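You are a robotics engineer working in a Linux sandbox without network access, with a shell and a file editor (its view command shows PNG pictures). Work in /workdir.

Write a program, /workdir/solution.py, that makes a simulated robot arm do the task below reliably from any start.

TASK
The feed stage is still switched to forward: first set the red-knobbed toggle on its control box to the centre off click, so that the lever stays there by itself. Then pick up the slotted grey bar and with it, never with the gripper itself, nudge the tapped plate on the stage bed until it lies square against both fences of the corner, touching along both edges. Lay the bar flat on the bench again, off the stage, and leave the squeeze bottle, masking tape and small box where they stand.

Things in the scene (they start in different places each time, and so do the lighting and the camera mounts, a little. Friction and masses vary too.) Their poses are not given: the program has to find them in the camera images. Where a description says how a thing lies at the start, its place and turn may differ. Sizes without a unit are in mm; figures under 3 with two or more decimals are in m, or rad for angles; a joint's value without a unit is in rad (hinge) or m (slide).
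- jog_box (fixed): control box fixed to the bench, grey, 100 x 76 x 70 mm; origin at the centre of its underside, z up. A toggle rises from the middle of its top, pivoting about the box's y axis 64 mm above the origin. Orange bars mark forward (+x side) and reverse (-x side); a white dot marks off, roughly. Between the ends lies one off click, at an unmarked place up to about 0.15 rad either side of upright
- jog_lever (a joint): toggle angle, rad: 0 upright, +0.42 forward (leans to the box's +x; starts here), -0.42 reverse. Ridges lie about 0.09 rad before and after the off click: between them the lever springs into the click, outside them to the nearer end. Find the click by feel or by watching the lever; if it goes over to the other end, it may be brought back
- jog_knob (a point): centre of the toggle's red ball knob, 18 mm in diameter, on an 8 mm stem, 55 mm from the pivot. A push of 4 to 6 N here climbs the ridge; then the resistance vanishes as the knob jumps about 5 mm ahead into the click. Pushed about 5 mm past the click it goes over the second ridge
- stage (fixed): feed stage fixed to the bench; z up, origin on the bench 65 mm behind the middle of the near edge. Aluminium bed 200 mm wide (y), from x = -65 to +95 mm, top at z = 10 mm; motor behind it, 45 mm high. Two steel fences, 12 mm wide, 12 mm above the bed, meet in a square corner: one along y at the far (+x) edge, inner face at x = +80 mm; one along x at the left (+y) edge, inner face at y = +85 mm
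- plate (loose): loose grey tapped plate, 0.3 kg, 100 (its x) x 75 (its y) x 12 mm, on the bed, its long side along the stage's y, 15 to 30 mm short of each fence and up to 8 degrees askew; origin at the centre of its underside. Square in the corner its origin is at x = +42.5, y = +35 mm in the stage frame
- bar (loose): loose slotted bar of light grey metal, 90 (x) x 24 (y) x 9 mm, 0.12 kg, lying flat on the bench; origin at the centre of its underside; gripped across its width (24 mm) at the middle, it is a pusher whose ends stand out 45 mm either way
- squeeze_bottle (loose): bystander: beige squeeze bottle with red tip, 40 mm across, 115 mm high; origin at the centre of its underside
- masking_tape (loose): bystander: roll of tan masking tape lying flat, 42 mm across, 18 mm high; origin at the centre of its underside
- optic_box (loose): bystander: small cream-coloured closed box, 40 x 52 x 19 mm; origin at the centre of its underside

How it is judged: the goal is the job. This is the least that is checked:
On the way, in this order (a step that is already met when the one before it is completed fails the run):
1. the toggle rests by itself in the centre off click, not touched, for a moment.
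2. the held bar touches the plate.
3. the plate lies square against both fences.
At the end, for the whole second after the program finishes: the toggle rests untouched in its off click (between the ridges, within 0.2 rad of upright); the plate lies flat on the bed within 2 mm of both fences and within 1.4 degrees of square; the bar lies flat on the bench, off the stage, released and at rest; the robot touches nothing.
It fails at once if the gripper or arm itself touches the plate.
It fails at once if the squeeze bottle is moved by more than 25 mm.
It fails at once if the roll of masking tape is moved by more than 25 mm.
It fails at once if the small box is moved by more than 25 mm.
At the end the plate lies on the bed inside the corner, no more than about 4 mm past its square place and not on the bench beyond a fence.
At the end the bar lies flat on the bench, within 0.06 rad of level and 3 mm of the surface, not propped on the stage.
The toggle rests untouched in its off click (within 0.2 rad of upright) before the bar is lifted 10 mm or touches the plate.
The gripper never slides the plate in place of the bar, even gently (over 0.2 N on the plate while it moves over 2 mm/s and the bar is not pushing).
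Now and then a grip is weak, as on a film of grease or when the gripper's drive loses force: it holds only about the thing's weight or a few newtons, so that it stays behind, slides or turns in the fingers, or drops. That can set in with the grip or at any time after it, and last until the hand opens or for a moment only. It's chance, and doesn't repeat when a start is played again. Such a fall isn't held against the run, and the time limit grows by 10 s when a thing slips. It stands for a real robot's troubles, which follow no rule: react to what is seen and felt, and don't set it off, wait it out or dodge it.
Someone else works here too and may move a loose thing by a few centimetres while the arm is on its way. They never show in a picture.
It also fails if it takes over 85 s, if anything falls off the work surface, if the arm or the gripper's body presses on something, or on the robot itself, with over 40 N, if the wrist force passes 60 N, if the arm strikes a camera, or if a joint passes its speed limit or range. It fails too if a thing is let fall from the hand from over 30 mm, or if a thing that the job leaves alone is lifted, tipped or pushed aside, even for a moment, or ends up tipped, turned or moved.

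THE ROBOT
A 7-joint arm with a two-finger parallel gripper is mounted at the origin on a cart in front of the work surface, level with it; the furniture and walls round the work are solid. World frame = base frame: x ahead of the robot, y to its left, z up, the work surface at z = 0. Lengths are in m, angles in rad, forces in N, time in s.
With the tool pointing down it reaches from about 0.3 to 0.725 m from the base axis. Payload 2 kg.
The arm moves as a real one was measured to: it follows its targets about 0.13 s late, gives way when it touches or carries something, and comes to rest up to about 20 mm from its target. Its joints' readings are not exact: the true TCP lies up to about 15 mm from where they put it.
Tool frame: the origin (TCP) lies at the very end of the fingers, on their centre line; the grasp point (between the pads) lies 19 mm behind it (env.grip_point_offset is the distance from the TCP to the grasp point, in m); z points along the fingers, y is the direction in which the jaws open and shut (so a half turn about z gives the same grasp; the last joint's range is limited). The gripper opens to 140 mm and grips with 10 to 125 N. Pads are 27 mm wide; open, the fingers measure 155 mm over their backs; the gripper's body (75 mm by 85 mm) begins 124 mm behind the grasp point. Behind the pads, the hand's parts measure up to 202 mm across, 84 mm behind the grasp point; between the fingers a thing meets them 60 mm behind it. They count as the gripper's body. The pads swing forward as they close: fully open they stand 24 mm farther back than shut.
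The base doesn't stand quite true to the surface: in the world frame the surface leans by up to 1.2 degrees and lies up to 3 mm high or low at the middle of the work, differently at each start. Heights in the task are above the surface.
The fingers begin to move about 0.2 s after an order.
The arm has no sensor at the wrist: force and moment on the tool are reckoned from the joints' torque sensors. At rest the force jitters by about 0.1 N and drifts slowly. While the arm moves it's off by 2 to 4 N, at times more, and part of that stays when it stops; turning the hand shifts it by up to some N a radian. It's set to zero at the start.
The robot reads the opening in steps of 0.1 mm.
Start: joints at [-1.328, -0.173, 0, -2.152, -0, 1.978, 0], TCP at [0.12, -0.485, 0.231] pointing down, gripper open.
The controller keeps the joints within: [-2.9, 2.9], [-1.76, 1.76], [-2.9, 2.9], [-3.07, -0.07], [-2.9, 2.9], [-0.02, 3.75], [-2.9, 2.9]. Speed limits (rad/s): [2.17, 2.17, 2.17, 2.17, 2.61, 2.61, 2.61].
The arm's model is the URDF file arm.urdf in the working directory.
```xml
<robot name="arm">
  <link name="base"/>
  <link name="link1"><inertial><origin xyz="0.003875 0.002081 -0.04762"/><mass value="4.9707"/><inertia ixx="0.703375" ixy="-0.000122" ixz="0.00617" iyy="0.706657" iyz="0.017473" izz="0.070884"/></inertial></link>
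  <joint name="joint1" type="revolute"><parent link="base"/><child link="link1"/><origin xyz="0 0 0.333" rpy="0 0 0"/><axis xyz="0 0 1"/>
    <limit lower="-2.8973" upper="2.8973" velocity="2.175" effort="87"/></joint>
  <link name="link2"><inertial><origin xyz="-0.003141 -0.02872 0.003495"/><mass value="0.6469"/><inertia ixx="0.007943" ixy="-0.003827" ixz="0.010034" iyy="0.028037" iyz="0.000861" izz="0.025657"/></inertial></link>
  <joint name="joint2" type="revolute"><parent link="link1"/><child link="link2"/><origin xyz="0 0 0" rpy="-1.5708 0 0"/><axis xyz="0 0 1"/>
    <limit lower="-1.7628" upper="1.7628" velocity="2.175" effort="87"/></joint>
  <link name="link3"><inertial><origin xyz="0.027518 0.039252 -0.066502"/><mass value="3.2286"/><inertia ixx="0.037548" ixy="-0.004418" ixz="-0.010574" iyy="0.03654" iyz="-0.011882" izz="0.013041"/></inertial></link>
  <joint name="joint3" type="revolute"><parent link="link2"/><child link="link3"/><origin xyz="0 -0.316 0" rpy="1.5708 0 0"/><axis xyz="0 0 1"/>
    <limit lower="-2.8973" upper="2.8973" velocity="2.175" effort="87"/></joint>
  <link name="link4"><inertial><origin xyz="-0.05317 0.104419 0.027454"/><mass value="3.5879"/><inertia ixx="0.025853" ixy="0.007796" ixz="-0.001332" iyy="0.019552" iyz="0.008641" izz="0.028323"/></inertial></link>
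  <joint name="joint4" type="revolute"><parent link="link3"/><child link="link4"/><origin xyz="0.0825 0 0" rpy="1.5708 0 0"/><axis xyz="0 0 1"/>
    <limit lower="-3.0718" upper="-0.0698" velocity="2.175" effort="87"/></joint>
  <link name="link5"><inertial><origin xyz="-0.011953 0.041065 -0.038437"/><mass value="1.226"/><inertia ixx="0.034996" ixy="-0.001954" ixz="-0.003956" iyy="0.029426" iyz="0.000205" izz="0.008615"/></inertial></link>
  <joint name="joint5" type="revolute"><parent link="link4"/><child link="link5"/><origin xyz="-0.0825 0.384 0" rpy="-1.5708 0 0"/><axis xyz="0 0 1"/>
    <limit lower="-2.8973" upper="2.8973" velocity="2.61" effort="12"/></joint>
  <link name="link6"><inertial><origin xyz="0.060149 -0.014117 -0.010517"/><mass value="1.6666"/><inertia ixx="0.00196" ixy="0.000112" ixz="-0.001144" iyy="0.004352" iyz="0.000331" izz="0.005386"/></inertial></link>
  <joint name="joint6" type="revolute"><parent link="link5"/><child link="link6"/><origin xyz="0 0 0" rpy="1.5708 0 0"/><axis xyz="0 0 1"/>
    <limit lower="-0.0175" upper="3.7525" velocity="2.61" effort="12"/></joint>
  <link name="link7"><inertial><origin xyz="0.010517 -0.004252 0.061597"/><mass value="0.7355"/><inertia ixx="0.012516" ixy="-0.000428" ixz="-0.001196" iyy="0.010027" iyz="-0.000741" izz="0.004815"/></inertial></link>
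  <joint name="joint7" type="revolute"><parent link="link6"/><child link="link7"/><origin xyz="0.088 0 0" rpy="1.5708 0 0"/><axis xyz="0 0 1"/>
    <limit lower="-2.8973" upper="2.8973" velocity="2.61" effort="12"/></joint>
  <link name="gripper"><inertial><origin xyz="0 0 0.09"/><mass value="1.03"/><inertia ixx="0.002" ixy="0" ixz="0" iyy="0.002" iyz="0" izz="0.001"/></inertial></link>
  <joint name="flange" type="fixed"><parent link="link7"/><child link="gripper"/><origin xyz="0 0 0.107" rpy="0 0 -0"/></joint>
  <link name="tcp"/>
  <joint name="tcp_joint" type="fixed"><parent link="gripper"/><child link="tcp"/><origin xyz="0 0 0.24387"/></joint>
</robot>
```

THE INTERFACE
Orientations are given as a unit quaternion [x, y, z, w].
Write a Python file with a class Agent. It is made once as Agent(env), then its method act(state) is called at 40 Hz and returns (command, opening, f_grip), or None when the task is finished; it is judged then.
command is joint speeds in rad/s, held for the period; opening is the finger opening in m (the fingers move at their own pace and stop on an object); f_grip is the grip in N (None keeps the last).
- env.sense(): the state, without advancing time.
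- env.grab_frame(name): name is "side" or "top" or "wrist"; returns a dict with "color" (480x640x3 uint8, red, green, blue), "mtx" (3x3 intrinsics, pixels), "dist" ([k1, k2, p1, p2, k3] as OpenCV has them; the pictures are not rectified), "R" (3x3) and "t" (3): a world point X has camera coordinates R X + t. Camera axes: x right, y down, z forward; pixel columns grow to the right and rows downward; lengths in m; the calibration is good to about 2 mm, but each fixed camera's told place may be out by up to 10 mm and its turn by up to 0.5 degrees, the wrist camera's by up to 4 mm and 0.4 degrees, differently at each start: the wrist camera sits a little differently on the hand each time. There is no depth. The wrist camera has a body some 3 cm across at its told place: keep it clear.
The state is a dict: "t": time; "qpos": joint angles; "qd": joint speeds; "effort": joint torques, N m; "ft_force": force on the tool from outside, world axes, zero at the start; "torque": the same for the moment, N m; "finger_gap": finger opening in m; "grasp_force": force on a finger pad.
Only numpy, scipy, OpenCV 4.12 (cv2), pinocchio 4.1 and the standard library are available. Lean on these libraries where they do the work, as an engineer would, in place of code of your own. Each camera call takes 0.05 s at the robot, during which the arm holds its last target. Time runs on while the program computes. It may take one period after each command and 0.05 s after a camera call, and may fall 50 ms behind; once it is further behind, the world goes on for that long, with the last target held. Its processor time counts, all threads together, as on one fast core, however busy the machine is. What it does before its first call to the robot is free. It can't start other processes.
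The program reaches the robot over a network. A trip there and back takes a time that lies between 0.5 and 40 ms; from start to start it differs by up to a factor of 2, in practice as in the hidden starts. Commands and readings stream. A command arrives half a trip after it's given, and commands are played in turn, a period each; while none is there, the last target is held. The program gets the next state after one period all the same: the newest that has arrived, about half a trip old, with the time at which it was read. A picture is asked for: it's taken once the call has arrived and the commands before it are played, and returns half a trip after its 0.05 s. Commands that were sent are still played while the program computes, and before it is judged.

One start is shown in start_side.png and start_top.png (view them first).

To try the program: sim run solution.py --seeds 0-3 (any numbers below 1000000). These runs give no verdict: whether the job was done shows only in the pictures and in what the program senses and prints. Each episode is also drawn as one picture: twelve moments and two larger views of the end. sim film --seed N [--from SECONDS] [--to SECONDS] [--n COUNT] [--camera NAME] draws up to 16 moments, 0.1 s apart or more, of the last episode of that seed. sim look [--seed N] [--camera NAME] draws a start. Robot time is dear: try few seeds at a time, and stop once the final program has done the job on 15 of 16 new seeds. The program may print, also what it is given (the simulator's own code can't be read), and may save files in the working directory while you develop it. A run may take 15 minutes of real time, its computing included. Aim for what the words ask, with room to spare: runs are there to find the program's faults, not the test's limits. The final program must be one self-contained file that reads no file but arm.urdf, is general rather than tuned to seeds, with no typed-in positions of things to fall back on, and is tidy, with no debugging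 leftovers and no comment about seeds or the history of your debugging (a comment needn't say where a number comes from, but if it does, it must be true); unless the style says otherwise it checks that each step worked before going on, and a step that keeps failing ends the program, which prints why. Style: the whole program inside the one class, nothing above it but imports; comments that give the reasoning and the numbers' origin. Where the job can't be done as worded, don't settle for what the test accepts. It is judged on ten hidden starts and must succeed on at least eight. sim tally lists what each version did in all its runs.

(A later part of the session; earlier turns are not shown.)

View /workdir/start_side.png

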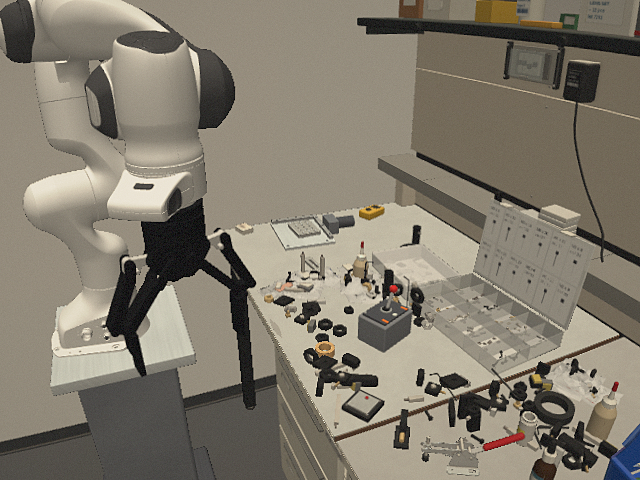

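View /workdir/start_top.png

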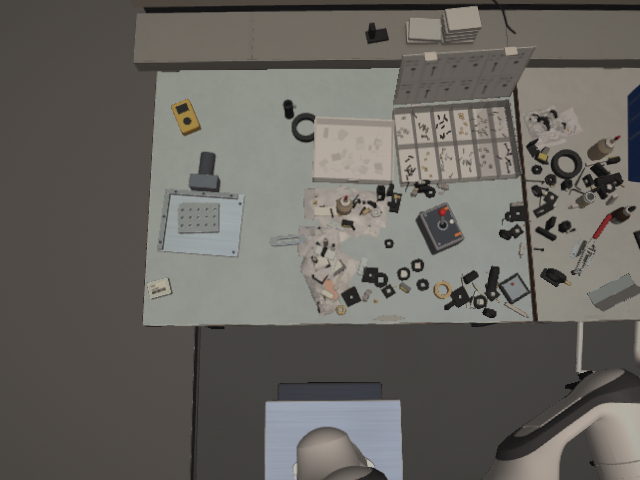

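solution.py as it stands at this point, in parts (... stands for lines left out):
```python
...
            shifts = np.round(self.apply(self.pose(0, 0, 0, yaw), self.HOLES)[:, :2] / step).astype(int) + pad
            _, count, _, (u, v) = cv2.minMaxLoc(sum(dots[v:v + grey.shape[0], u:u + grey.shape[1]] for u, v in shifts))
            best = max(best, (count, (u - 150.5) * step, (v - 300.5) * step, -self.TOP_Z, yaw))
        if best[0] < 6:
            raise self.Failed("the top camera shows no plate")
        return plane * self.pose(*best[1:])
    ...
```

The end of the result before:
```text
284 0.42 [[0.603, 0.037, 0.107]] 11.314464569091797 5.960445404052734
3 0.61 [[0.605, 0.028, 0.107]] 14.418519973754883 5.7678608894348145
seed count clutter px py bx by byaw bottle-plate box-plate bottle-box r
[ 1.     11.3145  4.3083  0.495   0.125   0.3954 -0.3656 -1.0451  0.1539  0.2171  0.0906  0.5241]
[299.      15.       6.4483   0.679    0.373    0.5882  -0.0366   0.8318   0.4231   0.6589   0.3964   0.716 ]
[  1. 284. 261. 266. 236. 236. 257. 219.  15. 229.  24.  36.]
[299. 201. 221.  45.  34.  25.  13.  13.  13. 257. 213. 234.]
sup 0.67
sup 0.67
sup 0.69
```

```bash
cd /workdir; sed -i 's/        if best\[0\] < 6:/        if best[0] < 8:  # of 15 holes; litter alone scores up to about 6/' solution.py; sed -n 1,520p solution.py
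```

```bash
cd /workdir; sed -n '520,$p' solution.py; awk 'length>120' solution.py | wc -l
```

```text
from collections import deque
from itertools import permutations
from types import SimpleNamespace

import cv2
import numpy as np
import pinocchio as pin
from scipy.optimize import least_squares


class Agent:
    """Sets the toggle to off, squares the plate with the bar and lays the bar down again.

    The top camera only says roughly where to look. All that needs millimetres is measured with
    the wrist camera just before it is used, so the error of the joint readings, which hand and
    camera share, cancels.

    The job is a generator that yields once per control period and steers `self.ref`, the wanted
    hand pose (x, y, z, heading, pitch). The hand frame has its origin at the TCP, z up along the
    fingers and x, "ahead", towards the wrist camera, which sees only that side of the fingers.
    """

    class Failed(Exception):
        """A step keeps failing; the program ends."""

    class Slipped(Exception):
        """The bar has left the fingers or moved between them."""

    DT = 0.025
    COMMAND_LIMIT = 0.9 * np.array([2.17] * 4 + [2.61] * 3)
    CRUISE = np.array([1.1, 1.1, 1.1, 1.1, 1.3, 1.3, 1.9])  # rad/s; leaves room for corrections
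    BLIND_ARC = 0.45  # the last joint's range ends this far short of heading straight away from the base
    TOOL_IN_HAND = np.diag([-1.0, 1.0, -1.0])

    # The arm as a spring-damper at the flange plus one at each joint. These values reproduce its
    # logged motion; the dry friction (N m) is what a regression left over on the joints that moved.
    FLANGE_K, JOINT_K = np.diag([400.0] * 3 + [15.0] * 3), np.diag([40.0, 30, 50, 25, 35, 25, 10])
    FLANGE_D, JOINT_D = np.diag([37.0] * 3 + [2.0] * 3), np.diag([4.0, 6, 5, 5, 3, 2, 1])
    FRICTION = np.array([0.7, 1.45, 0.0, 0.86, 0.0, 0.52, 0.38])

    # Sizes from the task description.
    PIVOT_Z, LEVER, KNOB_R = 0.064, 0.055, 0.009
    BED_Z, TOP_Z = 0.010, 0.022  # plate and fences both end 12 mm above the bed
    FENCES = np.array([0.080, 0.085])
    PLATE_HALF = np.array([0.0375, 0.050])  # along the stage's x and y
    BAR_HALF, BAR_R, BAR_Z = 0.045, 0.012, 0.009
    PAD_HALF = 0.0135

    # Details measured in rectified wrist pictures.
    BOX_MARKS = np.array([[0.034, -0.024, 0.072], [-0.034, -0.024, 0.072]])
    HOLES = np.array([[x, y, 0.0] for x in (-0.02, 0, 0.02) for y in (-0.04, -0.02, 0, 0.02, 0.04)])
    SCREWS = [(0.086, -0.07, TOP_Z), (0.086, 0, TOP_Z), (0.086, 0.07, TOP_Z), (-0.045, 0.091, TOP_Z),
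              (0.02, 0.091, TOP_Z), (-0.055, -0.09, BED_Z), (0.07, -0.093, BED_Z)]

    OPEN = 0.14
    STRADDLE = 0.007  # room left between each pad and the bar
    PUSH_PITCH = 0.25  # nose down: the pads then ride level with the plate's top, the tail above the small box
    CARRY_Z = 0.05  # clears fences, tape and small box, and a fall from here is short
    HIGH_Z = 0.15  # clears the 115 mm bottle and the 128 mm toggle
    # Of the 2 mm allowed at a fence. A flush plate measures up to 0.7 mm, so pushing stops at
    # SEATED, and the last look from farther off is allowed a little more.
    SEATED, ACCEPTED = 0.0011, 0.0015

    def __init__(self, env):
        cv2.setNumThreads(1)
        self.env = env
        self.model = pin.buildModelFromUrdf("arm.urdf")
        self.data = self.model.createData()
        self.tcp, self.flange = self.model.getFrameId("tcp"), self.model.getFrameId("gripper")
        self.opening, self.grip = self.OPEN, 20.0
        self.mount, self.mount_error = None, np.zeros(3)
        self.held = None  # the bar's pose in the hand frame while it is carried
        self.working = False  # true while the bar must sit firmly where it was gripped
        self.state = None
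        self.build_outlines()
        self.job = self.do_job()

    def act(self, state):
        first = self.state is None
        self.state, self.q = state, np.array(state["qpos"])
        if first:
            self.target, self.integral = self.q.copy(), np.zeros(7)
            self.plan = deque([self.q.copy()] * 3, maxlen=3)
            hand = self.hand()
            self.ref = self.hand_ref(hand.translation, self.yaw_of(hand))
        try:
            next(self.job)
        except StopIteration:
            return None
        except self.Failed as why:
            print(f"Stopped at {state['t']:.1f} s: {why}.")
            return None
        return self.track(), self.opening, self.grip

    # ------------------------------------------------------------------ the job

    def do_job(self):
        self.calibrate_mount(self.grab("wrist"))
        top = self.grab("top")
        toggle = self.find_toggle(top, 0.0)
        if toggle is None:
            raise self.Failed("the top camera shows no control box")
        rough_plate = self.find_plate_from_top(top)
        _, red_tips = self.colour_spots(top, "red", 0.107, 10, 200)  # the bottle is known by its red tip

        box = yield from self.switch_off(toggle)

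        self.plate = self.pose(*rough_plate.translation[:2], box.translation[2], self.yaw_of(rough_plate))
        self.stage = self.plate * self.pose(-0.02, -0.0125, 0, 0)  # as if both gaps were mid-range
        view = yield from self.survey()
        self.measure_stage(view, first=True)
        # The top camera's error shows at the plate and is much the same beside it, where the bottle matters.
        bottles = red_tips + self.plate.translation - rough_plate.translation
        # Things to keep clear of, as posts of the bottle's radius; six of them fill the control box.
        posts = self.apply(box, [[x, y, 0] for x in (-0.035, 0, 0.035) for y in (-0.023, 0.023)])
        self.tall = self.apply(self.stage.inverse(), np.vstack([bottles, posts]))
        bar = yield from self.seek_bar(view)
        home = None

        for _ in range(6):
            bar = yield from self.inspect_bar(bar)
            if home is None:
                home = self.resting_place(bar)
            try:
                # A bar that could not be gripped flat and at its middle is first only moved to a free place.
                if (yield from self.pick_up(bar)):
                    yield from self.square_plate()
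            except self.Slipped as why:
                print(f"{self.state['t']:.1f} s: {why}.")
            bar = yield from self.put_down(home)
            if self.gaps().max() < self.ACCEPTED:
                view = yield from self.survey()
                self.measure_stage(view)
                bar = yield from self.seek_bar(view)
                if self.gaps().max() < self.ACCEPTED and self.stage_clearance(bar) > 0.004:
                    print(f"Done at {self.state['t']:.1f} s, widest gap to a fence {self.gaps().max() * 1000:.1f} mm.")
                    return
        raise self.Failed("the bar could not be held long enough to finish")

    # ------------------------------------------------------------------ toggle

    def switch_off(self, toggle):
        """Leaves the lever in its click and returns the box's pose as the wrist camera sees it."""
        self.opening = 0.0
        yield from self.move(self.by_box(toggle.box, 0.08, 0.16))
        yield from self.fingers_between(0.0, 0.002)
        toggle = self.watch_toggle((yield from self.look()), toggle)

        passed, click = -np.inf, 0.0
        for _ in range(6):
            at_end = abs(toggle.angle) > 0.3  # the ends are at 0.42, the ridges within 0.24
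            side = np.sign(toggle.angle - click)
            start = self.at_knob(toggle.box, side, side * 0.5)  # 5 mm behind the knob at its end stop
            above = start + [0, 0, 0.04, 0, 0]
            if np.linalg.norm(start[:3] - self.ref[:3]) > 0.01:
                yield from self.move(self.raised(above[2]), above, start, speed=0.15)
            if side > 0:
                toggle = self.watch_toggle((yield from self.look()), toggle)
                start = self.at_knob(toggle.box, side, side * 0.5)
            yield from self.move(start)
            yield from self.settle()
            if at_end:
                click = yield from self.flick(toggle.box, side, passed)
            else:  # friction can hold the lever on the crest
                yield from self.move(self.at_knob(toggle.box, side, click), speed=0.025)
                yield from self.settle()
            yield from self.move(start, speed=0.08)
            if side < 0:  # from here the fingers hide the lever
                yield from self.move(above, self.by_box(toggle.box, 0.07, 0.145), speed=0.15)
            yield from self.wait(0.4)
            toggle = self.watch_toggle((yield from self.look()), toggle)
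            if -0.075 < side * (toggle.angle - click) < 0.045:  # the crests are 0.09 to either side
                yield from self.move(self.shifted([0, 0, 0.05]))
                return toggle.box
            passed = -side * click - 0.11 if side * toggle.angle > 0.3 else -np.inf
        raise self.Failed("the lever does not stay in its off click")

    def by_box(self, box, x, z):
        return self.hand_ref(self.apply(box, [x, 0, z]), self.yaw_of(box) + np.pi)

    def at_knob(self, box, side, angle):
        """Hand pose whose shut fingers touch the knob from `side`, their tips 9 to 14 mm below its centre."""
        return self.by_box(box, self.LEVER * angle + side * (self.KNOB_R + self.PAD_HALF), 0.105)

    def watch_toggle(self, view, before):
        toggle = self.find_toggle(view, before.box.translation[2])
        if toggle is None:
            raise self.Failed("the wrist camera does not find the toggle")
        return toggle

    def flick(self, box, side, passed):
        """Pushes the knob until the ridge gives way and returns the angle at which the click must lie.

        Measured on the lever: the force climbs by 4 N or more within 2 mm and peaks 0.145 rad
        (8 mm) before the click; the second ridge begins 2 to 3 mm beyond that. The soft arm winds
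        up at the peak and, left alone, springs 11 mm. So at the first sign of the snap its wound-up
        torque is dropped and it is sent only 6.5 mm on. A snap short of `passed` proved false before.
        """
        ahead = -side * box.rotation[:, 0]
        origin, relaxed = self.at_knob(box, side, 0.0), self.integral.copy()
        idle = yield from self.mean_force()

        def sense():
            place = (self.hand().translation - origin[:3]) @ ahead
            speed = ahead @ self.jacobian(self.q, self.tcp)[:3] @ self.state["qd"]
            return place, speed, (idle - self.force()) @ ahead

        felt, peak, peak_at = [], 0.0, None
        while True:
            self.ref = self.shifted(ahead * 0.010 * self.DT)
            yield
            place, speed, load = sense()
            if place > 0.15 * self.LEVER:  # as far as the farthest click, and no ridge was felt
                return -side * 0.15
            if load > 15 or (self.ref - origin)[:3] @ ahead - place > 0.025:
                raise self.Failed("something other than the lever blocks the fingers")
            felt.append((place, load))
            climb = load - min(force for at, force in felt if at > place - 0.002)
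            # The first touch, near the end stop, also raises the force.
            if climb > 2.5 and load > peak and speed < 0.012 and place > max(passed, -0.33) * self.LEVER:
                peak, peak_at = load, place
            if peak_at is not None and (speed > 0.022 or load < peak - 2.5):
                break

        self.restart(origin + np.r_[ahead * (peak_at + 0.0065), 0, 0], relaxed)
        for _ in range(round(2.0 / self.DT)):  # braked early, the arm stalls on the crest and snaps once more
            yield
            place, speed, _ = sense()
            if speed > 0.022:
                self.integral = relaxed
            if place > peak_at + 0.0055:
                break
        self.integral = relaxed
        yield from self.wait(0.15)
        return -side * (peak_at / self.LEVER + 0.145)

    # ------------------------------------------------------------------ bar

    def survey(self, offset=(0.0, 0.0)):
        """A look from 0.25 m that takes in the stage and the bench back to the arm's inner reach."""
        spot = np.r_[0.52 + offset[0], self.plate.translation[1] - 0.02 + offset[1], 0.25]
        yield from self.rise_and_open()
        yield from self.move(self.hand_ref(spot, np.pi))
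        return (yield from self.look())

    def rise_and_open(self):
        """Open wide, the fingers leave the camera a clear view, but they need to be above the bottle."""
        clear = self.stage.translation[2] + self.HIGH_Z
        if self.ref[2] < clear - 0.015:
            yield from self.move(self.raised(clear))
        self.opening = self.OPEN

    def seek_bar(self, view):
        """The bar shows mostly by its dark flanks, so a view that misses it is followed by slanting ones."""
        for offset in [(0.1, 0.06), (0.1, -0.14), (-0.06, -0.08), None]:
            middle = view.camera.translation + [0.04, 0, 0]
            bar = self.find_bar(view, middle, (0.2, 0.3))
            if bar is not None:
                return bar
            if offset is not None:
                view = yield from self.survey(offset)
        raise self.Failed("the bar is nowhere to be seen")

    def over(self, place, height, near):
        """Hand pose above `place`, along its x axis, with the possible heading that is closest to `near`."""
        azimuth = np.arctan2(place.translation[1], place.translation[0])
        turns = (self.yaw_of(place) - azimuth + np.array([0, np.pi])) % (2 * np.pi)
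        headings = azimuth + turns[np.abs(turns - np.pi) < np.pi - self.BLIND_ARC]
        return np.r_[place.translation + [0, 0, height], headings[np.abs(headings - near).argmin()], 0.0]

    def inspect_bar(self, bar):
        """A closer look from above: the bar may have been moved, or have fallen."""
        for _ in range(2):
            spot = self.over(bar, self.HIGH_Z - 0.01, self.ref[3] + 1.0)  # favours turning towards the first push
            spot[:3] -= 0.015 * self.unit(spot[3])
            yield from self.rise_and_open()
            yield from self.move(spot)
            yield from self.fingers_between(0.1, np.inf)
            view = yield from self.look()
            if self.stage_clearance(bar) < 0.05:
                self.measure_stage(view, required=False)
            found = self.find_bar(view, bar.translation, (0.11, 0.11))
            if found is not None:
                return found
            bar = yield from self.seek_bar((yield from self.survey()))
        raise self.Failed("the bar is not where the survey shows it")

    def choose_grasp(self, bar):
        """The first grasp whose fingers land on nothing higher than what the bar lies on.

        Across the middle if possible; for a bar that lies on or against the stage, nearer to an end
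        or by both ends. Fingers go over the plate only if the bar is on it, and then don't touch down.
        """
        across = [(x, y, 0.0) for x in (0, 0.012, -0.012, 0.024, -0.024) for y in (0, 0.004, -0.004)]
        by_ends = [(0.0, y, np.pi / 2) for y in (0, 0.008, -0.008, 0.014, -0.014)]
        for over_plate in (False, True):
            for x, y, turn in across + by_ends:
                place, half = bar * self.pose(x, y, 0, turn), self.BAR_HALF if turn else self.BAR_R
                # A fingertip is 7 mm thick; 2 mm are added all round.
                tips = self.apply(place, [[u, sign * (half + self.STRADDLE + v), 0] for sign in (1, -1)
                                          for u in np.linspace(-1, 1, 5) * (self.PAD_HALF + 0.002) for v in (-0.002, 0.009)])
                span = self.BAR_HALF if turn else self.PAD_HALF
                under = self.floor_height(self.apply(bar, [[x + u, 0, 0] for u in np.linspace(-span, span, 7)])).max()
                if self.floor_height(tips).max() <= under and (over_plate or self.plate_distance(tips) > 0.003):
                    place.translation = np.r_[place.translation[:2], self.stage.translation[2] + under]
                    return SimpleNamespace(place=place, turn=turn, half=half, over_plate=over_plate, central=x == turn == 0)
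        raise self.Failed("there is no room for the fingers beside the bar")

    @staticmethod
    def pad_setback(gap):
        """The pads swing on an arc; this radius gives the 24 mm stated for the full opening."""
        return 0.114 - np.sqrt(0.114**2 - (gap / 2) ** 2)

    def pick_up(self, bar):
        """Lifts the bar; true if it is held so that it can be pushed with."""
        grasp = self.choose_grasp(bar)
        self.opening, self.grip = 2 * (grasp.half + self.STRADDLE), 20.0
        yield from self.move(self.over(grasp.place, self.HIGH_Z - 0.01, self.ref[3]))
        yield from self.fingers_between(0.0, self.opening + 0.03)
        yield from self.move(self.over(grasp.place, 0.035, self.ref[3]), speed=0.25)
        view = yield from self.look()
        if self.stage_clearance(bar) < 0.02:
            self.measure_stage(view, required=False)
        closer = self.find_bar(view, bar.translation, (0.06, 0.06))
        bar = bar if closer is None else closer  # the fingers may hide the only end that the litter leaves bare
        grasp = self.choose_grasp(bar)
        self.opening = 2 * (grasp.half + self.STRADDLE)
        setback, setback_shut = self.pad_setback(self.opening), self.pad_setback(2 * grasp.half - 0.004)

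        spot = self.over(grasp.place, 0.035, self.ref[3])
        yield from self.move(spot)
        yield from self.fingers_between(self.opening - 0.003, self.opening + 0.003)
        floor = grasp.place.translation[2]
        yield from self.move(np.r_[spot[:2], floor + 0.017 - setback, spot[3:]], speed=0.1)
        if not grasp.over_plate:  # the bar is only 9 mm thick, so the height is taken by feel
            floor = (yield from self.touch_down(0.035)) + setback
        room = 0.004 if grasp.over_plate else 0.0015
        yield from self.move(np.r_[spot[:2], floor + room - setback_shut, spot[3:]], speed=0.03)
        yield from self.settle()

        self.opening, self.grip = 0.0, 55.0
        yield from self.wait(0.55)
        hand = self.hand()
        lean = (hand.rotation.T @ self.stage.rotation[:, 2])[0]  # of the bench against the fingers
        along = (hand.inverse() * bar).translation[0]
        self.held = self.pose(along, 0, floor - hand.translation[2], 0, lean) * self.pose(0, 0, 0, grasp.turn)
        self.working = grasp.central and self.stage_clearance(bar) > 0.002
        self.check_hold()
        yield from self.move(self.shifted([0, 0, 0.035]), speed=0.12)
        if self.working:
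            self.measure_hold((yield from self.look()), 0.007)
        return self.working

    def fingers_between(self, low, high):
        for _ in range(60):
            if low <= self.state["finger_gap"] <= high:
                return
            yield
        raise self.Failed("the fingers do not move as ordered")

    def touch_down(self, reach):
        """Goes down until the hand both feels a push and falls behind; returns the TCP's height there."""
        relaxed = self.integral.copy()
        idle = yield from self.mean_force()
        for _ in range(round(reach / 0.025 / self.DT)):
            self.ref = self.shifted([0, 0, -0.025 * self.DT])
            yield
            self.check_hold()
            height = self.hand().translation[2]
            if self.force()[2] - idle[2] > 3.5 and height - self.ref[2] > 0.003:
                self.restart(np.r_[self.ref[:2], height, self.ref[3:]], relaxed)
                return height
        raise self.Failed("the hand feels no surface where the camera shows one")

    def check_hold(self):
        """Squeezed with 55 N, the 24 mm bar reads as 20 mm."""
        if self.held is not None and self.state["finger_gap"] < 0.012:
            self.held, self.working = None, False
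            raise self.Slipped("the bar is not between the fingers")
        if self.working and (self.state["finger_gap"] > 0.026 or self.state["grasp_force"] < 15):
            raise self.Slipped("the grip on the bar has given way")

    def measure_hold(self, view, tolerance):
        """Finds the bar's nose in the picture: a greasy grip lets it slide with no sign in the fingers."""
        nose = self.bar_edges[self.bar_edges[:, 0] > 0.022]
        expected = view.hand * self.held
        rough = self.search(view, expected, nose, (0.012, 0.002), [0.0], 0.0006)[0]
        pose, = self.fit(view, [nose], lambda p: [rough * self.pose(p[0], p[1], 0, 0)], [0.003, 0.002], (3, 2))
        slide = (expected.inverse() * pose).translation[0]
        self.held = self.held * self.pose(slide, 0, 0, 0)
        if self.support(view, pose, nose).mean() < 0.4 or abs(slide) > tolerance or abs(self.held.translation[0]) > 0.009:
            raise self.Slipped("the bar has moved in the fingers")

    def stage_clearance(self, bar):
        """Distance from the bar to the bed and the motor behind it."""
        axis = np.outer(np.linspace(-1, 1, 9), [self.BAR_HALF - self.BAR_R, 0, 0])
        local = self.apply(self.stage.inverse() * bar, axis)[:, :2]
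        beyond = np.maximum(np.abs(local - [0.07, 0]) - [0.135, 0.1], 0)
        return np.linalg.norm(beyond, axis=1).min() - self.BAR_R

    def resting_place(self, bar):
        """Where the bar lay is known to be free; the place is only eased away from the stage."""
        away = (bar.translation - self.stage.translation) * [1, 1, 0]
        while self.stage_clearance(bar) < 0.02:
            bar = pin.SE3(bar.rotation, bar.translation + 0.003 * away / np.linalg.norm(away))
        return pin.SE3(bar.rotation, np.r_[bar.translation[:2], self.stage.translation[2]])

    def put_down(self, home):
        """Lays the bar at `home` if it is still held, and returns where to expect it."""
        self.working = False
        try:
            if self.held is not None:
                spot = self.over(home * self.pose(0, 0, 0, self.yaw_of(self.held)), 0.025, self.ref[3])
                spot[:3] -= self.held.translation[0] * self.unit(spot[3])
                yield from self.carry(spot)
                yield from self.touch_down(0.045)
                self.held, self.opening = None, self.state["finger_gap"] + 0.004 + 2 * self.STRADDLE
                yield from self.fingers_between(self.opening - 0.002, np.inf)
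                yield from self.move(self.shifted([0, 0, 0.03]), speed=0.15)
                return home
        except self.Slipped as why:
            print(f"{self.state['t']:.1f} s: {why}.")
        return self.pose(*self.on_floor(self.ref[:3]), self.ref[3])

    def carry(self, goal):
        """Travels low and round the plate, so that a fall does little harm; high only past tall things."""
        right, left = self.apply(self.plate, (self.PLATE_HALF + 0.045) * [[-1, -1], [-1, 1]] @ np.eye(2, 3))
        options = []
        for corners in ([], [right], [left], [right, left], [left, right]):
            route = np.array([self.ref[:3], *corners, goal[:3]])
            line = np.linspace(route[:-1], route[1:], 20).reshape(-1, 3)
            done = np.r_[0, np.cumsum(np.linalg.norm(np.diff(route[:, :2], axis=0), axis=1) + 1e-6)]
            options.append((self.plate_distance(line) < 0.025, done[-1], route, line, done))
        _, length, route, line, done = min(options, key=lambda option: option[:2])
        if self.tall_distance(line) < 0.085:  # the turning bar sweeps 47 mm, the bottle's radius is 20
            height = self.HIGH_Z
        else:
            height = self.CARRY_Z + 0.02 * (self.floor_height(line).max() > self.BED_Z)
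        route[:, 2] = self.stage.translation[2] + height
        turns = self.ref[3:] + np.outer(done / length, goal[3:] - self.ref[3:])
        yield from self.move(*np.c_[route, turns], goal, speed=0.22)

    def tall_distance(self, points):
        axes = self.apply(self.stage, self.tall * [1, 1, 0])
        return np.linalg.norm(points[:, None, :2] - axes[:, :2], axis=2).min()

    def plate_distance(self, points):
        return (np.abs(self.apply(self.plate.inverse(), points)[:, :2]) - self.PLATE_HALF).max(axis=1).min()

    # ------------------------------------------------------------------ plate

    def gaps(self):
        """Gaps at both ends of the plate's edge: one row for the far fence, one for the left fence."""
        corners = (self.PLATE_HALF * [[1, -1], [1, 1], [-1, 1]]) @ np.eye(2, 3)
        gap = self.FENCES - self.apply(self.stage.inverse() * self.plate, corners)[:, :2]
        return np.array([gap[:2, 0], gap[1:, 1]])

    def square_plate(self):
        """The long edge goes to the far fence first; the plate then slides along it into the corner."""
        for _ in range(6):
            open_sides = np.flatnonzero(self.gaps().max(axis=1) > self.SEATED)
            if not len(open_sides):
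                return
            yield from self.push(open_sides[0])
        raise self.Failed("the plate does not seat in the corner")

    def push_ref(self, axis, slant, standoff, lift):
        """Hand pose that holds the bar's nose `standoff` short of the edge that faces away from the fence."""
        ahead, left = np.eye(3)[axis], np.cross([0, 0, 1], np.eye(3)[axis])
        on_bed = self.stage.inverse() * self.plate
        skew = self.yaw_of(on_bed)
        if self.gaps()[1 - axis].max() < 0.003 and abs(skew) < 0.02:
            offset = -0.008 * np.eye(3)[1 - axis]  # turns the leading corner into the fence it slides along
        else:
            offset = np.clip(0.17 * skew, -0.02, 0.02) * left  # behind the lagging corner, to take out the skew
        edge = offset - self.PLATE_HALF[axis] * ahead
        normal = self.yaw_of(self.plate) + axis * np.pi / 2
        heading = self.yaw_of(self.stage) + axis * np.pi / 2 + slant
        ref = self.hand_ref(self.apply(self.plate, edge - self.BAR_HALF * ahead), heading, self.PUSH_PITCH, upper=axis == 0)
        # The centre of the nose's rounding. At a slant the nose touches as early as a square end would.
        reach = self.BAR_R * (abs(np.cos(ref[3] - normal)) + abs(np.sin(ref[3] - normal)))
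        nose = self.apply(on_bed, edge - (reach + standoff) * ahead)
        nose[2] = self.BED_Z + 0.004 + self.BAR_R * np.sin(self.PUSH_PITCH) + lift  # its tip 4 mm over the bed
        in_hand = self.apply(self.held, [self.BAR_HALF - self.BAR_R, 0, 0])
        ref[:3] = self.apply(self.stage, nose) - self.pose(*ref).rotation @ in_hand
        return ref

    def push_slant(self, axis):
        """The least turn about the nose that keeps tail and fingers 20 mm from the bottle, else the roomiest."""
        rim = [[x, y, 0] for x in (-self.BAR_HALF, -0.03) for y in (-self.BAR_R, 0, self.BAR_R)]
        rim += [[-self.PAD_HALF, -0.03, 0], [-self.PAD_HALF, 0.03, 0]]
        room = {slant: self.tall_distance(self.apply(self.pose(*self.push_ref(axis, slant, 0.008, 0)), rim))
                for slant in (0.0, -0.2, 0.2, -0.35, 0.35, -0.5, 0.5, -0.65, 0.65)}
        return max(room, key=lambda slant: min(room[slant], 0.04))

    def observe(self):
        view = yield from self.look()
        self.check_hold()
        self.measure_hold(view, 0.003)
        self.measure_stage(view)
        return view

    def push(self, axis):
        """Pushes the plate to the far (axis 0) or left (axis 1) fence, with the camera facing it."""
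        slant = self.push_slant(axis)
        yield from self.carry(self.push_ref(axis, slant, 0.008, 0.025))
        for _ in range(3):  # the plate, too, may have been moved
            yield from self.observe()
            above = self.push_ref(axis, slant, 0.006, 0.025)
            if np.linalg.norm(above[:2] - self.ref[:2]) < 0.01:
                break
            slant = self.push_slant(axis)
            yield from self.carry(self.push_ref(axis, slant, 0.008, 0.025))
        else:
            raise self.Failed("the plate does not stay in one place")
        yield from self.move(above, self.push_ref(axis, slant, 0.006, 0.0), speed=0.08)

        ahead, aside = (self.unit(self.yaw_of(self.stage) + k * np.pi / 2) for k in (axis, 1 - axis))
        # Drifting towards the other fence lets the nose's friction keep the plate against it.
        direction = ahead + 0.2 * (self.gaps()[1 - axis].max() < 0.003) * aside
```

```text
        direction = ahead + 0.2 * (self.gaps()[1 - axis].max() < 0.003) * aside
        nose = [[self.BAR_HALF - self.BAR_R, 0, 0]]
        pads = [[self.PAD_HALF, -0.019, 0], [self.PAD_HALF, 0.019, 0]]
        for _ in range(8):
            hand = (yield from self.observe()).hand
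            slack = self.plate_distance(self.apply(hand * self.held, nose)) - self.BAR_R
            if slack < -0.004:  # the nose is on the plate, not behind it
                break
            needed = max(slack, 0) + self.gaps()[axis].max() + 0.004
            # Even if the bar slid back all the while, a stroke would end with the pads 6 mm short of the plate.
            longest = min(0.025, self.plate_distance(self.apply(hand, pads)) - 0.006)
            if needed <= longest:
                yield from self.stroke(direction, needed, 0.4)
                break
            if (yield from self.stroke(direction, min(longest, max(needed - 0.01, 0.003)), 0.0)):
                break
        yield from self.move(self.shifted(-0.006 * ahead), self.shifted([0, 0, 0.03] - 0.008 * ahead), speed=0.1)
        yield from self.observe()

    def stroke(self, direction, length, dwell):
        """Pushes at 25 mm/s, then leans on for `dwell`; true if blocked. Sliding takes only a newton or two."""
        relaxed = self.integral.copy()
        idle = yield from self.mean_force()
        blocked, lag = False, 0.0
        for step in [0.025 * self.DT] * round(length / 0.025 / self.DT) + [0.0] * round(dwell / self.DT):
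            self.ref = self.shifted(step * direction)
            yield
            self.check_hold()
            lag = (self.ref[:3] - self.hand().translation) @ direction
            blocked = (idle - self.force()) @ direction > 7.0 and lag > 0.002
            if blocked:
                break
        if blocked or dwell:
            self.restart(self.shifted(-lag * direction), relaxed)
        return blocked

    # ------------------------------------------------------------------ arm

    def hand(self, q=None):
        pin.framesForwardKinematics(self.model, self.data, self.q if q is None else q)
        tool = self.data.oMf[self.tcp]
        return pin.SE3(tool.rotation @ self.TOOL_IN_HAND, tool.translation)

    def hand_ref(self, point, heading, pitch=0.0, upper=False):
        """The nearest possible heading; `upper` picks the far side of the last joint's blind arc."""
        azimuth = np.arctan2(point[1], point[0])
        turn = (heading - azimuth) % (2 * np.pi)
        if upper and turn < np.pi:
            turn += 2 * np.pi
        return np.r_[point, azimuth + np.clip(turn, self.BLIND_ARC, 2 * np.pi - self.BLIND_ARC), pitch]

    def shifted(self, offset):
        return self.ref + np.r_[offset, 0.0, 0.0]

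    def raised(self, height):
        return self.shifted([0, 0, max(height - self.ref[2], 0.0)])

    def restart(self, ref, integral):
        """Ends a contact: the wanted pose jumps, and the torque built up against the obstacle is dropped."""
        self.ref, self.integral = ref, integral
        self.plan.extend([self.solve_ik(ref, self.plan[-1])] * 3)

    def jacobian(self, q, frame):
        return pin.computeFrameJacobian(self.model, self.data, q, frame, pin.LOCAL_WORLD_ALIGNED)

    def solve_ik(self, ref, q):
        """Newton steps from a nearby posture; keeping joint 3 at zero settles the spare freedom."""
        goal = self.pose(*ref)
        for _ in range(3):
            now = self.hand(q)
            error = np.r_[goal.translation - now.translation, pin.log3(goal.rotation @ now.rotation.T), -q[2]]
            jac = np.vstack([self.jacobian(q, self.tcp), np.eye(7)[2]])
            q = q + np.linalg.solve(jac.T @ jac + 1e-4 * np.eye(7), jac.T @ error)
        return np.clip(q, self.model.lowerPositionLimit + 0.08, self.model.upperPositionLimit - 0.08)

    def track(self):
        """Joint speeds that make the soft, sticky arm follow `self.ref` to a millimetre or two.

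        The target is set off by the spring deflection that damping, inertia and friction need,
        and a PID loop does the rest. Higher gains rang at long network delays in a model of the arm.
        """
        self.plan.append(self.solve_ik(self.ref, self.plan[-1]))
        older, old, new = self.plan
        speed = (new - old) / self.DT
        accel = np.clip((new - 2 * old + older) / self.DT**2, -10, 10)
        error = older - self.q  # command and reading together take about two periods
        accel += 7.0 * ((old - older) / self.DT - self.state["qd"])
        jac = self.jacobian(new, self.flange)
        stiffness = jac.T @ self.FLANGE_K @ jac + self.JOINT_K
        damping = jac.T @ self.FLANGE_D @ jac + self.JOINT_D
        self.integral = np.clip(self.integral + 4.0 * self.DT * stiffness @ error, -9, 9)
        torque = (damping @ speed + pin.crba(self.model, self.data, new) @ accel
                  + 0.6 * self.FRICTION * np.tanh(speed / 0.01) + self.integral)
        wanted = np.clip(new + error + np.linalg.solve(stiffness, torque),
                         self.model.lowerPositionLimit + 0.02, self.model.upperPositionLimit - 0.02)
        command = np.clip((wanted - self.target) / self.DT, -self.COMMAND_LIMIT, self.COMMAND_LIMIT)
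        self.target = self.target + command * self.DT
        return command

    def path(self, stops, speed):
        """Straight lines through the stops, timed by hand and joint speeds, with the corners rounded."""
        refs, times, q = [self.ref], [0.0], self.plan[-1]
        for stop in stops:
            length = np.linalg.norm(stop[:3] - refs[-1][:3])
            seconds = max(length / speed, np.sqrt(length / 1.5), 1e-3)  # short hops go slower
            for ref in np.linspace(refs[-1], stop, 11)[1:]:
                before, q = q, self.solve_ik(ref, q)
                refs.append(ref)
                times.append(times[-1] + max(seconds / 10, (np.abs(q - before) / self.CRUISE).max()))
        size = int(np.clip(times[-1] / self.DT, 6, 18))
        window = np.hanning(size + 2)[1:-1]
        clock = np.arange(2 - size, times[-1] / self.DT + size) * self.DT
        return np.column_stack([np.convolve(np.interp(clock, times, column), window / window.sum(), "valid")
                                for column in np.transpose(refs)])

    def move(self, *stops, speed=0.4):
        for ref in self.path(stops, speed):
            step, self.ref = ref - self.ref, ref
            yield
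            try:
                self.check_hold()
            except self.Slipped:
                for share in np.linspace(0.8, 0, 5):
                    self.ref = self.ref + share * step
                    yield
                raise

    def wait(self, seconds):
        for _ in range(round(seconds / self.DT)):
            yield

    def settle(self):
        for tick in range(30):
            yield
            off = np.linalg.norm(self.hand().translation - self.ref[:3])
            if tick >= 3 and np.abs(self.state["qd"]).max() < 0.015 and off < 0.002:
                return

    def force(self):
        return np.array(self.state["ft_force"])

    def mean_force(self):
        """The force reading carries an offset from every move, so each contact gets its own zero."""
        readings = []
        for _ in range(4):
            yield
            readings.append(self.force())
        return np.mean(readings, axis=0)

    # ------------------------------------------------------------------ geometry

    @staticmethod
    def pose(x, y, z, yaw, pitch=0.0, roll=0.0):
        return pin.SE3(pin.rpy.rpyToMatrix(roll, pitch, yaw), np.array([x, y, z], float))

    @staticmethod
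    def apply(pose, points):
        return np.asarray(points, float) @ pose.rotation.T + pose.translation

    @staticmethod
    def yaw_of(pose):
        return np.arctan2(pose.rotation[1, 0], pose.rotation[0, 0])

    @staticmethod
    def unit(angle):
        return np.array([np.cos(angle), np.sin(angle), 0.0])

    def floor_height(self, points):
        """How far motor, fences, plate or bed stand above the bench under each point."""
        x, y, _ = self.apply(self.stage.inverse(), points).T
        bed = (np.abs(x - 0.015) < 0.08) & (np.abs(y) < 0.1)
        plate = (np.abs(self.apply(self.plate.inverse(), points)[:, :2]) < self.PLATE_HALF).all(axis=1)
        motor = (np.abs(x - 0.15) < 0.055) & (np.abs(y) < 0.036)
        fence = bed & ((x > self.FENCES[0]) | (y > self.FENCES[1]))
        return np.select([motor, fence | plate, bed], [0.045, self.TOP_Z, self.BED_Z], 0.0)

    def on_floor(self, point):
        """The stage's apparent lean is partly the hand's own, so it is not carried out over the bench."""
        return np.r_[point[:2], self.stage.translation[2] + self.floor_height([point])[0]]

    @staticmethod
    def outline(centre, half, radius, spacing, hollow=False, painted=False):
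        """Rows (x, y, z, nx, ny, painted) round a rounded rectangle, the normals leaving the material."""
        angles = np.linspace(0, np.pi / 2, 9) + np.arange(4)[:, None] * np.pi / 2
        normals = np.stack([np.cos(angles), np.sin(angles)], axis=2)
        points = (np.array(half) - radius) * np.array([[[1, 1]], [[-1, 1]], [[-1, -1]], [[1, -1]]]) + radius * normals
        ring = np.concatenate([points, normals], axis=2).reshape(-1, 4)
        ring = np.vstack([ring, ring[:1]])
        along = np.r_[0, np.cumsum(np.linalg.norm(np.diff(ring[:, :2], axis=0), axis=1) + 1e-9)]
        places = np.linspace(0, along[-1], round(along[-1] / spacing), endpoint=False)
        x, y, nx, ny = (np.interp(places, along, column) for column in ring.T)
        sign, ones = -1 if hollow else 1, np.ones_like(x)
        return np.c_[x + centre[0], y + centre[1], ones * centre[2], sign * nx, sign * ny, ones * painted]

    def build_outlines(self):
        """Upper edges of the parts. Slot, holes, screws and fence lengths are as measured in pictures."""
        self.bar_edges = np.vstack([
            self.outline((0, 0, self.BAR_Z), (self.BAR_HALF, self.BAR_R), self.BAR_R, 0.002),
            self.outline((0, 0, self.BAR_Z), (0.0275, 0.004), 0.004, 0.002, hollow=True)])
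        # The plate's pose is taken at bench level, like the stage's, with its long side along y.
        rim = self.outline((0, 0, self.TOP_Z), self.PLATE_HALF, 0.002, 0.003)
        holes = [self.outline((x, y, self.TOP_Z), (0.003, 0.003), 0.003, 0.0016, hollow=True) for x, y, _ in self.HOLES]
        fences = [self.outline((0.086, 0.006, self.TOP_Z), (0.006, 0.091), 0.001, 0.004),
                  self.outline((0.009, 0.091, self.TOP_Z), (0.071, 0.006), 0.001, 0.004)]
        screws = [self.outline(screw, (0.0035, 0.0035), 0.0035, 0.0012, hollow=True, painted=True) for screw in self.SCREWS]
        bed = self.outline((0.015, 0, self.BED_Z), (0.08, 0.1), 0.002, 0.004)
        bed = bed[(bed[:, 3] < -0.9) | (bed[:, 4] < -0.9)]  # the two sides without a fence
        self.stage_edges, self.plate_edges = np.vstack([*fences, *screws, bed]), np.vstack([rim, *holes])
        # Where plate and fence meet their edges merge, so the last refinement does without them.
        self.lone_edges = [np.vstack([*screws, bed]), np.vstack(holes)]

    # ------------------------------------------------------------------ cameras

    def grab(self, name):
        shot = self.env.grab_frame(name)
        matrix = np.array(shot["mtx"])
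        image = cv2.undistort(shot["color"], matrix, np.array(shot["dist"]))
        camera, hand = pin.SE3(np.array(shot["R"]), np.ravel(shot["t"])).inverse(), None
        if name == "wrist":
            if self.mount is None:
                self.mount = self.hand().inverse() * camera
            hand = camera * self.mount.inverse()
            camera.translation = camera.translation + hand.rotation @ self.mount_error
        return SimpleNamespace(image=image, matrix=matrix, camera=camera, hand=hand, slopes=None)

    def look(self):
        yield from self.settle()
        return self.grab("wrist")

    def project(self, view, points):
        pixels = self.apply(view.camera.inverse(), points) @ view.matrix.T
        return pixels[..., :2] / pixels[..., 2:]

    @staticmethod
    def rays(view, pixels):
        pixels = np.reshape(pixels, (-1, 2))
        return np.c_[pixels, np.ones(len(pixels))] @ np.linalg.inv(view.matrix).T @ view.camera.rotation.T

    @staticmethod
    def plan_view(view, image, plane, half, step):
        """The image resampled on a pose's x-y plane, `half` pixels each way; x along the columns."""
        local = view.camera.inverse() * plane
        to_plane = step * np.array([[1, 0, -half[0]], [0, 1, -half[1]], [0, 0, 1 / step]])
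        warp = view.matrix @ np.c_[local.rotation[:, :2], local.translation] @ to_plane
        return cv2.warpPerspective(image, warp, (2 * half[0] + 1, 2 * half[1] + 1),
                                   flags=cv2.WARP_INVERSE_MAP | cv2.INTER_LINEAR)

    def calibrate_mount(self, view):
        """Corrects the wrist camera's told place by the open fingertips, whose place in the hand is known."""
        gap = self.state["finger_gap"]
        z = self.pad_setback(gap)
        inner = [[x, side * gap / 2, z, 0, side, 1] for side in (1, -1) for x in np.linspace(-0.011, 0.011, 12)]
        front = [[0.013, side * (gap / 2 + y), z, -1, 0, 1] for side in (1, -1) for y in np.linspace(0.001, 0.005, 8)]
        tips = np.array(inner + front)  # like painted marks, they are dark on the side the normal points to
        rough = self.search(view, view.hand, tips, (0.008, 0.008), [0.0], 0.0008)[0]
        seen, = self.fit(view, [tips], lambda p: [rough * self.pose(*p, 0)], [0.005] * 3, (6, 3, 2))
        self.mount_error = -(view.hand.inverse() * seen).translation
        if self.support(view, seen, tips).mean() < 0.75 or np.linalg.norm(self.mount_error) > 0.009:
            raise self.Failed("the fingertips are not where the wrist camera should see them")

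    def colour_spots(self, view, colour, z, smallest, largest):
        """Pixels and world points of red or orange spots at height z with an area (mm2) in the range."""
        sample = view.image[::8, ::8].reshape(-1, 3) + 1.0
        sample = sample[sample.sum(axis=1) >= np.median(sample.sum(axis=1))]
        tint = np.median(sample / sample.mean(axis=1, keepdims=True), axis=0)  # of the light: the bench is grey
        hue, sat, val = cv2.split(cv2.cvtColor(cv2.transform(view.image, np.diag(1 / tint)), cv2.COLOR_RGB2HSV))
        if colour == "red":
            mask = ((hue < 5) | (hue > 170)) & (sat > 65) & (val > 45)
        else:
            mask = (hue >= 7) & (hue < 32) & (sat > 85) & (val > 80)  # overexposed, orange turns yellow
        _, _, stats, pixels = cv2.connectedComponentsWithStats(mask.astype(np.uint8))
        rays, eye = self.rays(view, pixels[1:]), view.camera.translation
        depth = (z - eye[2]) / rays[:, 2]
        area = stats[1:, cv2.CC_STAT_AREA] * (1000 * depth / view.matrix[0, 0]) ** 2
        keep = (area > smallest) & (area < largest) & (depth > 0)
        return pixels[1:][keep], (eye + rays * depth[:, None])[keep]

    def knob_at(self, angle):
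        return np.array([self.LEVER * np.sin(angle), 0.0, self.PIVOT_Z + self.LEVER * np.cos(angle)])

    def find_toggle(self, view, level):
        """Box pose and lever angle from two orange bars with the red knob beside them."""
        mark_pixels, marks = self.colour_spots(view, "orange", level + self.BOX_MARKS[0, 2], 20, 240)
        knob_pixels, knobs = self.colour_spots(view, "red", level + self.knob_at(0.3)[2], 130, 500)
        candidates = []
        for i, j in permutations(range(len(marks)), 2):
            span = marks[i] - marks[j]
            misfit = abs(np.linalg.norm(span) - 2 * self.BOX_MARKS[0, 0])
            if misfit > 0.01:
                continue
            yaw = np.arctan2(span[1], span[0])
            middle = (marks[i] + marks[j]) / 2 - self.BOX_MARKS[0, 1] * self.unit(yaw + np.pi / 2)
            guess = [*middle[:2], level, yaw]
            for k, (x, y, _) in enumerate(self.apply(self.pose(*guess).inverse(), knobs)):
                if abs(x) < 0.035 and abs(y) < 0.01:
                    candidates.append((misfit + abs(y), guess + [x / self.LEVER], [*mark_pixels[[i, j]], knob_pixels[k]]))
        if not candidates:
            return None
        _, guess, seen = min(candidates, key=lambda candidate: candidate[0])

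        def residual(p):
            points = self.apply(self.pose(*p[:4]), np.vstack([self.BOX_MARKS, self.knob_at(p[4])]))
            return np.r_[(self.project(view, points) - seen).ravel(), (p[2] - level) / 0.02]

        best = least_squares(residual, guess, method="lm").x
        return SimpleNamespace(box=self.pose(*best[:4]), angle=best[4])

    def find_plate_from_top(self, view):
        """From afar the plate's holes are a grid of faint dark dots; all of the arm's reach is searched."""
        plane, step, pad = self.pose(0.45, 0, self.TOP_Z, 0), 0.002, 25
        grey = self.plan_view(view, cv2.cvtColor(view.image, cv2.COLOR_RGB2GRAY), plane, (150, 300), step)
        level = cv2.GaussianBlur(np.log(grey + np.float32(8)), (0, 0), 0.6)
        ring = cv2.circle(np.zeros((7, 7), np.uint8), (3, 3), 3, 1)
        dots = np.clip((cv2.erode(level, ring) - level) / 0.06, 0, 1)  # 6 % darker than all round counts in full
        dots = np.pad(cv2.dilate(dots, np.ones((2, 2))), pad)
        best = (0.0,)
        for yaw in np.arange(-np.pi / 2, np.pi / 2, 0.06):
            shifts = np.round(self.apply(self.pose(0, 0, 0, yaw), self.HOLES)[:, :2] / step).astype(int) + pad
            _, count, _, (u, v) = cv2.minMaxLoc(sum(dots[v:v + grey.shape[0], u:u + grey.shape[1]] for u, v in shifts))
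            best = max(best, (count, (u - 150.5) * step, (v - 300.5) * step, -self.TOP_Z, yaw))
        if best[0] < 8:  # of 15 holes; litter alone scores up to about 6
            raise self.Failed("the top camera shows no plate")
        return plane * self.pose(*best[1:])

    def search(self, view, guess, edges, reach, yaws, step, count=1, weights=1.0):
        """The best poses for an outline's top level, within `reach` of `guess` and turned by `yaws`.

        Grey lies on grey here, so only an edge's direction counts, hardly its strength and not its sign.
        """
        edges = edges[edges[:, 2] == edges[:, 2].max()]
        middle = edges[:, :3].mean(axis=0)
        points = edges[:, :3] - middle
        size = int(np.linalg.norm(points, axis=1).max() / step) + 2
        span = np.round(np.array(reach) / step).astype(int)
        plane = guess * self.pose(*middle, 0)
        image = self.plan_view(view, view.image, plane, (span + size).tolist(), step)
        gx, gy = (cv2.Sobel(image, cv2.CV_32F, *order, scale=1 / 8) for order in ((1, 0), (0, 1)))
        xx, yy, xy = (cv2.transform(product, np.full((1, 3), 1 / 3)) for product in (gx * gx, gy * gy, gx * gy))
        inside = cv2.erode(self.plan_view(view, np.ones((480, 640), np.uint8), plane, (span + size).tolist(), step), None, iterations=3)
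        # Doubled-angle edge directions, scaled by the strongest edge close by; slopes under 2 levels a pixel fade.
        field = cv2.merge([xx - yy, 2 * xy]) * (inside / (cv2.dilate(xx + yy, None) + 4.0))[..., None]
        field = cv2.GaussianBlur(field, (0, 0), 0.6)
        best = np.full(2 * span[::-1] + 1, -np.inf, np.float32)
        best_yaw = np.zeros_like(best)
        for yaw in yaws:
            cells = np.round(self.apply(self.pose(0, 0, 0, yaw), points)[:, :2] / step).astype(int) + size
            doubled = 2 * (np.arctan2(edges[:, 4], edges[:, 3]) + yaw)
            template = np.zeros((2 * size + 1, 2 * size + 1, 2), np.float32)
            np.add.at(template, (cells[:, 1], cells[:, 0]), np.c_[weights * np.cos(doubled), weights * np.sin(doubled)])
            score = cv2.matchTemplate(field, template, cv2.TM_CCORR)
            best_yaw[score > best] = yaw
            best = np.maximum(best, score)
        found = []
        for _ in range(count):
            u, v = cv2.minMaxLoc(best)[3]
            shift = self.pose((u - span[0]) * step, (v - span[1]) * step, 0, float(best_yaw[v, u]))
            found.append(plane * shift * self.pose(*-middle, 0))
            cv2.circle(best, (u, v), round(0.008 / step), -1e6, -1)
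        return found

    def trace_edges(self, view, pose, edges, reach):
        """For each outline point, the image edge within `reach` pixels across it: (pixel, normal, found)."""
        if view.slopes is None:
            view.slopes = [cv2.Sobel(view.image, cv2.CV_32F, *order, scale=1 / 8) for order in ((1, 0), (0, 1))]
        points, normals = self.apply(pose, edges[:, :3]), edges[:, 3:5] @ pose.rotation[:, :2].T
        pixels = self.project(view, points)
        tangent = self.project(view, points + 1e-4 * np.cross(pose.rotation[:, 2], normals)) - pixels
        tangent /= np.linalg.norm(tangent, axis=1, keepdims=True)
        across = tangent @ [[0, 1], [-1, 0]]
        offsets = np.arange(-reach, reach + 0.1, 0.25)
        probes = (pixels[:, None] + offsets[:, None] * across[:, None]).astype(np.float32)
        gx, gy = (cv2.remap(slope, probes, None, cv2.INTER_CUBIC) for slope in view.slopes)
        rise, sideways = (gx * axis[:, :1, None] + gy * axis[:, 1:, None] for axis in (across, tangent))
        # Flanks are dark under the ceiling light. Where one faces the camera, only a fall in
        # brightness is the upper edge; the rise just beyond it is the foot.
        sight = view.camera.translation - points
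        falls = ((normals * sight).sum(axis=1) > 0.04 * sight[:, 2]) | (edges[:, 5] > 0)
        strength = np.where(falls[:, None], -rise.mean(axis=2), np.sqrt((rise**2).mean(axis=2)))
        aligned = strength > 1.5 * np.sqrt((sideways**2).mean(axis=2))
        peak = (strength * aligned * np.exp(-0.5 * (offsets / reach) ** 2)).argmax(axis=1)
        rows = np.arange(len(edges))
        found = aligned[rows, peak] & (strength[rows, peak] > 2.0) & (peak > 0) & (peak < len(offsets) - 1)
        return pixels + offsets[peak, None] * across, across, found

    def support(self, view, pose, edges):
        """Which outline points have an image edge within a pixel."""
        seen, _, found = self.trace_edges(view, pose, edges, 2)
        return found & (np.linalg.norm(seen - self.project(view, self.apply(pose, edges[:, :3])), axis=1) < 1.1)

    def fit(self, view, outlines, poses_of, spread, reaches):
        """Poses that lay the outlines on the image's edges; `spread` is the doubt in each parameter."""
        p = np.zeros(len(spread))
        for reach in reaches:
            traces = [self.trace_edges(view, pose, edges, reach) for pose, edges in zip(poses_of(p * spread), outlines)]
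            points = [edges[found, :3] for edges, (_, _, found) in zip(outlines, traces)]
            seen, across = (np.vstack([trace[k][trace[2]] for trace in traces]) for k in (0, 1))

            def residual(p):
                world = np.vstack([self.apply(pose, part) for pose, part in zip(poses_of(p * spread), points)])
                return np.r_[((self.project(view, world) - seen) * across).sum(axis=1), p]

            p = least_squares(residual, p, loss="cauchy", f_scale=reach / 4, max_nfev=5).x
        return poses_of(p * spread)

    def measure_stage(self, view, first=False, required=True):
        """Updates `self.stage` and `self.plate`; their size in the picture also gives their height."""
        plate = self.search(view, self.plate, self.plate_edges, (0.045, 0.045), np.arange(-7, 8) * 0.035, 0.0012)[0]
        if first:
            guess = plate * self.plate.inverse() * self.stage
            stage = self.search(view, guess, self.stage_edges, (0.04, 0.04), np.arange(-12, 13) * 0.02, 0.0016)[0]
        else:
            stage = self.search(view, self.stage, self.stage_edges, (0.012, 0.012), [-0.02, 0, 0.02], 0.0012)[0]

        def poses_of(p):  # the stage in all six freedoms, the plate sliding on it
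            moved = stage * self.pose(*p[:6])
            return [moved, moved * stage.inverse() * plate * self.pose(p[6], p[7], 0, p[8])]

        spread = [0.01, 0.01, 0.02, 0.05, 0.01, 0.01, 0.01, 0.01, 0.05]
        stage, plate = self.fit(view, [self.stage_edges, self.plate_edges], poses_of, spread, (4, 3))
        stage, plate = self.fit(view, self.lone_edges, poses_of, spread, (2,))
        # Up close, much of the stage is out of the picture.
        if self.support(view, stage, self.stage_edges).mean() > 0.22 and self.support(view, plate, self.plate_edges).mean() > 0.45:
            self.stage, self.plate = stage, plate
        elif required:
            raise self.Failed("the wrist camera does not find the stage and the plate")

    def find_bar(self, view, near, reach):
        """The bar's pose, or None. One half is searched for, since litter may hide the other."""
        half = self.bar_edges[self.bar_edges[:, 0] > 0]
        bench = pin.SE3(self.stage.rotation, np.r_[near[:2], self.stage.translation[2]])
        best_score, best = 0.3, None
        # Fences and brushed metal offer straight edges too, so the rounded ends count more, and
        # edges in the middle of the bar's 8 mm wide face count against a match.
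        pattern = np.vstack([half, half - 0.004 * half[:, 3:5] @ np.eye(2, 6)])
        weights = np.outer([1.0, -0.3], 1 + 3 * np.abs(half[:, 3])).ravel()
        for pose in self.search(view, bench, pattern, reach, np.arange(40) * np.pi / 20, 0.0018, 10, weights):
            sight = pose.translation - view.camera.translation
            pose.translation = pose.translation + sight * (self.on_floor(pose.translation) - pose.translation)[2] / sight[2]
            for edges in (half, self.bar_edges):
                pose, = self.fit(view, [edges], lambda p: [pose * self.pose(p[0], p[1], 0, p[2])], [0.005, 0.005, 0.1], (4, 2))
                score = self.bar_likeness(view, pose, edges) * len(edges) / len(half)
                if score > best_score:
                    best_score, best = score, pose
                if score < 0.1:
                    break
            if best_score > 0.9:  # more than any half can score: the whole bar is in sight
                break
        return best

    def bar_likeness(self, view, pose, edges):
        """Share of the outline that has an edge with the bar's one even shade inside it, less chance's share.

        Sides and rounded ends are judged apart, as straight edges alone are common.
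        """
        inside = edges[:, :3] - 0.003 * edges[:, 3:5] @ np.eye(2, 3)
        probes = self.project(view, self.apply(pose, inside)).astype(np.float32)
        shades = cv2.remap(view.image, probes[None], None, cv2.INTER_LINEAR)[0].astype(float)
        typical = np.median(shades, axis=0)
        good = self.support(view, pose, edges) & (np.abs(shades - typical).max(axis=1) < 0.1 * typical.mean())
        ends, slot = np.abs(edges[:, 3]) > 0.3, np.abs(edges[:, :2] / [0.028, 0.005]).max(axis=1) < 1
        shares = [good[part].mean() for part in (ends, slot, ~ends & ~slot)]
        return (np.mean(shares) + min(shares)) / 2 - 0.25
10
```

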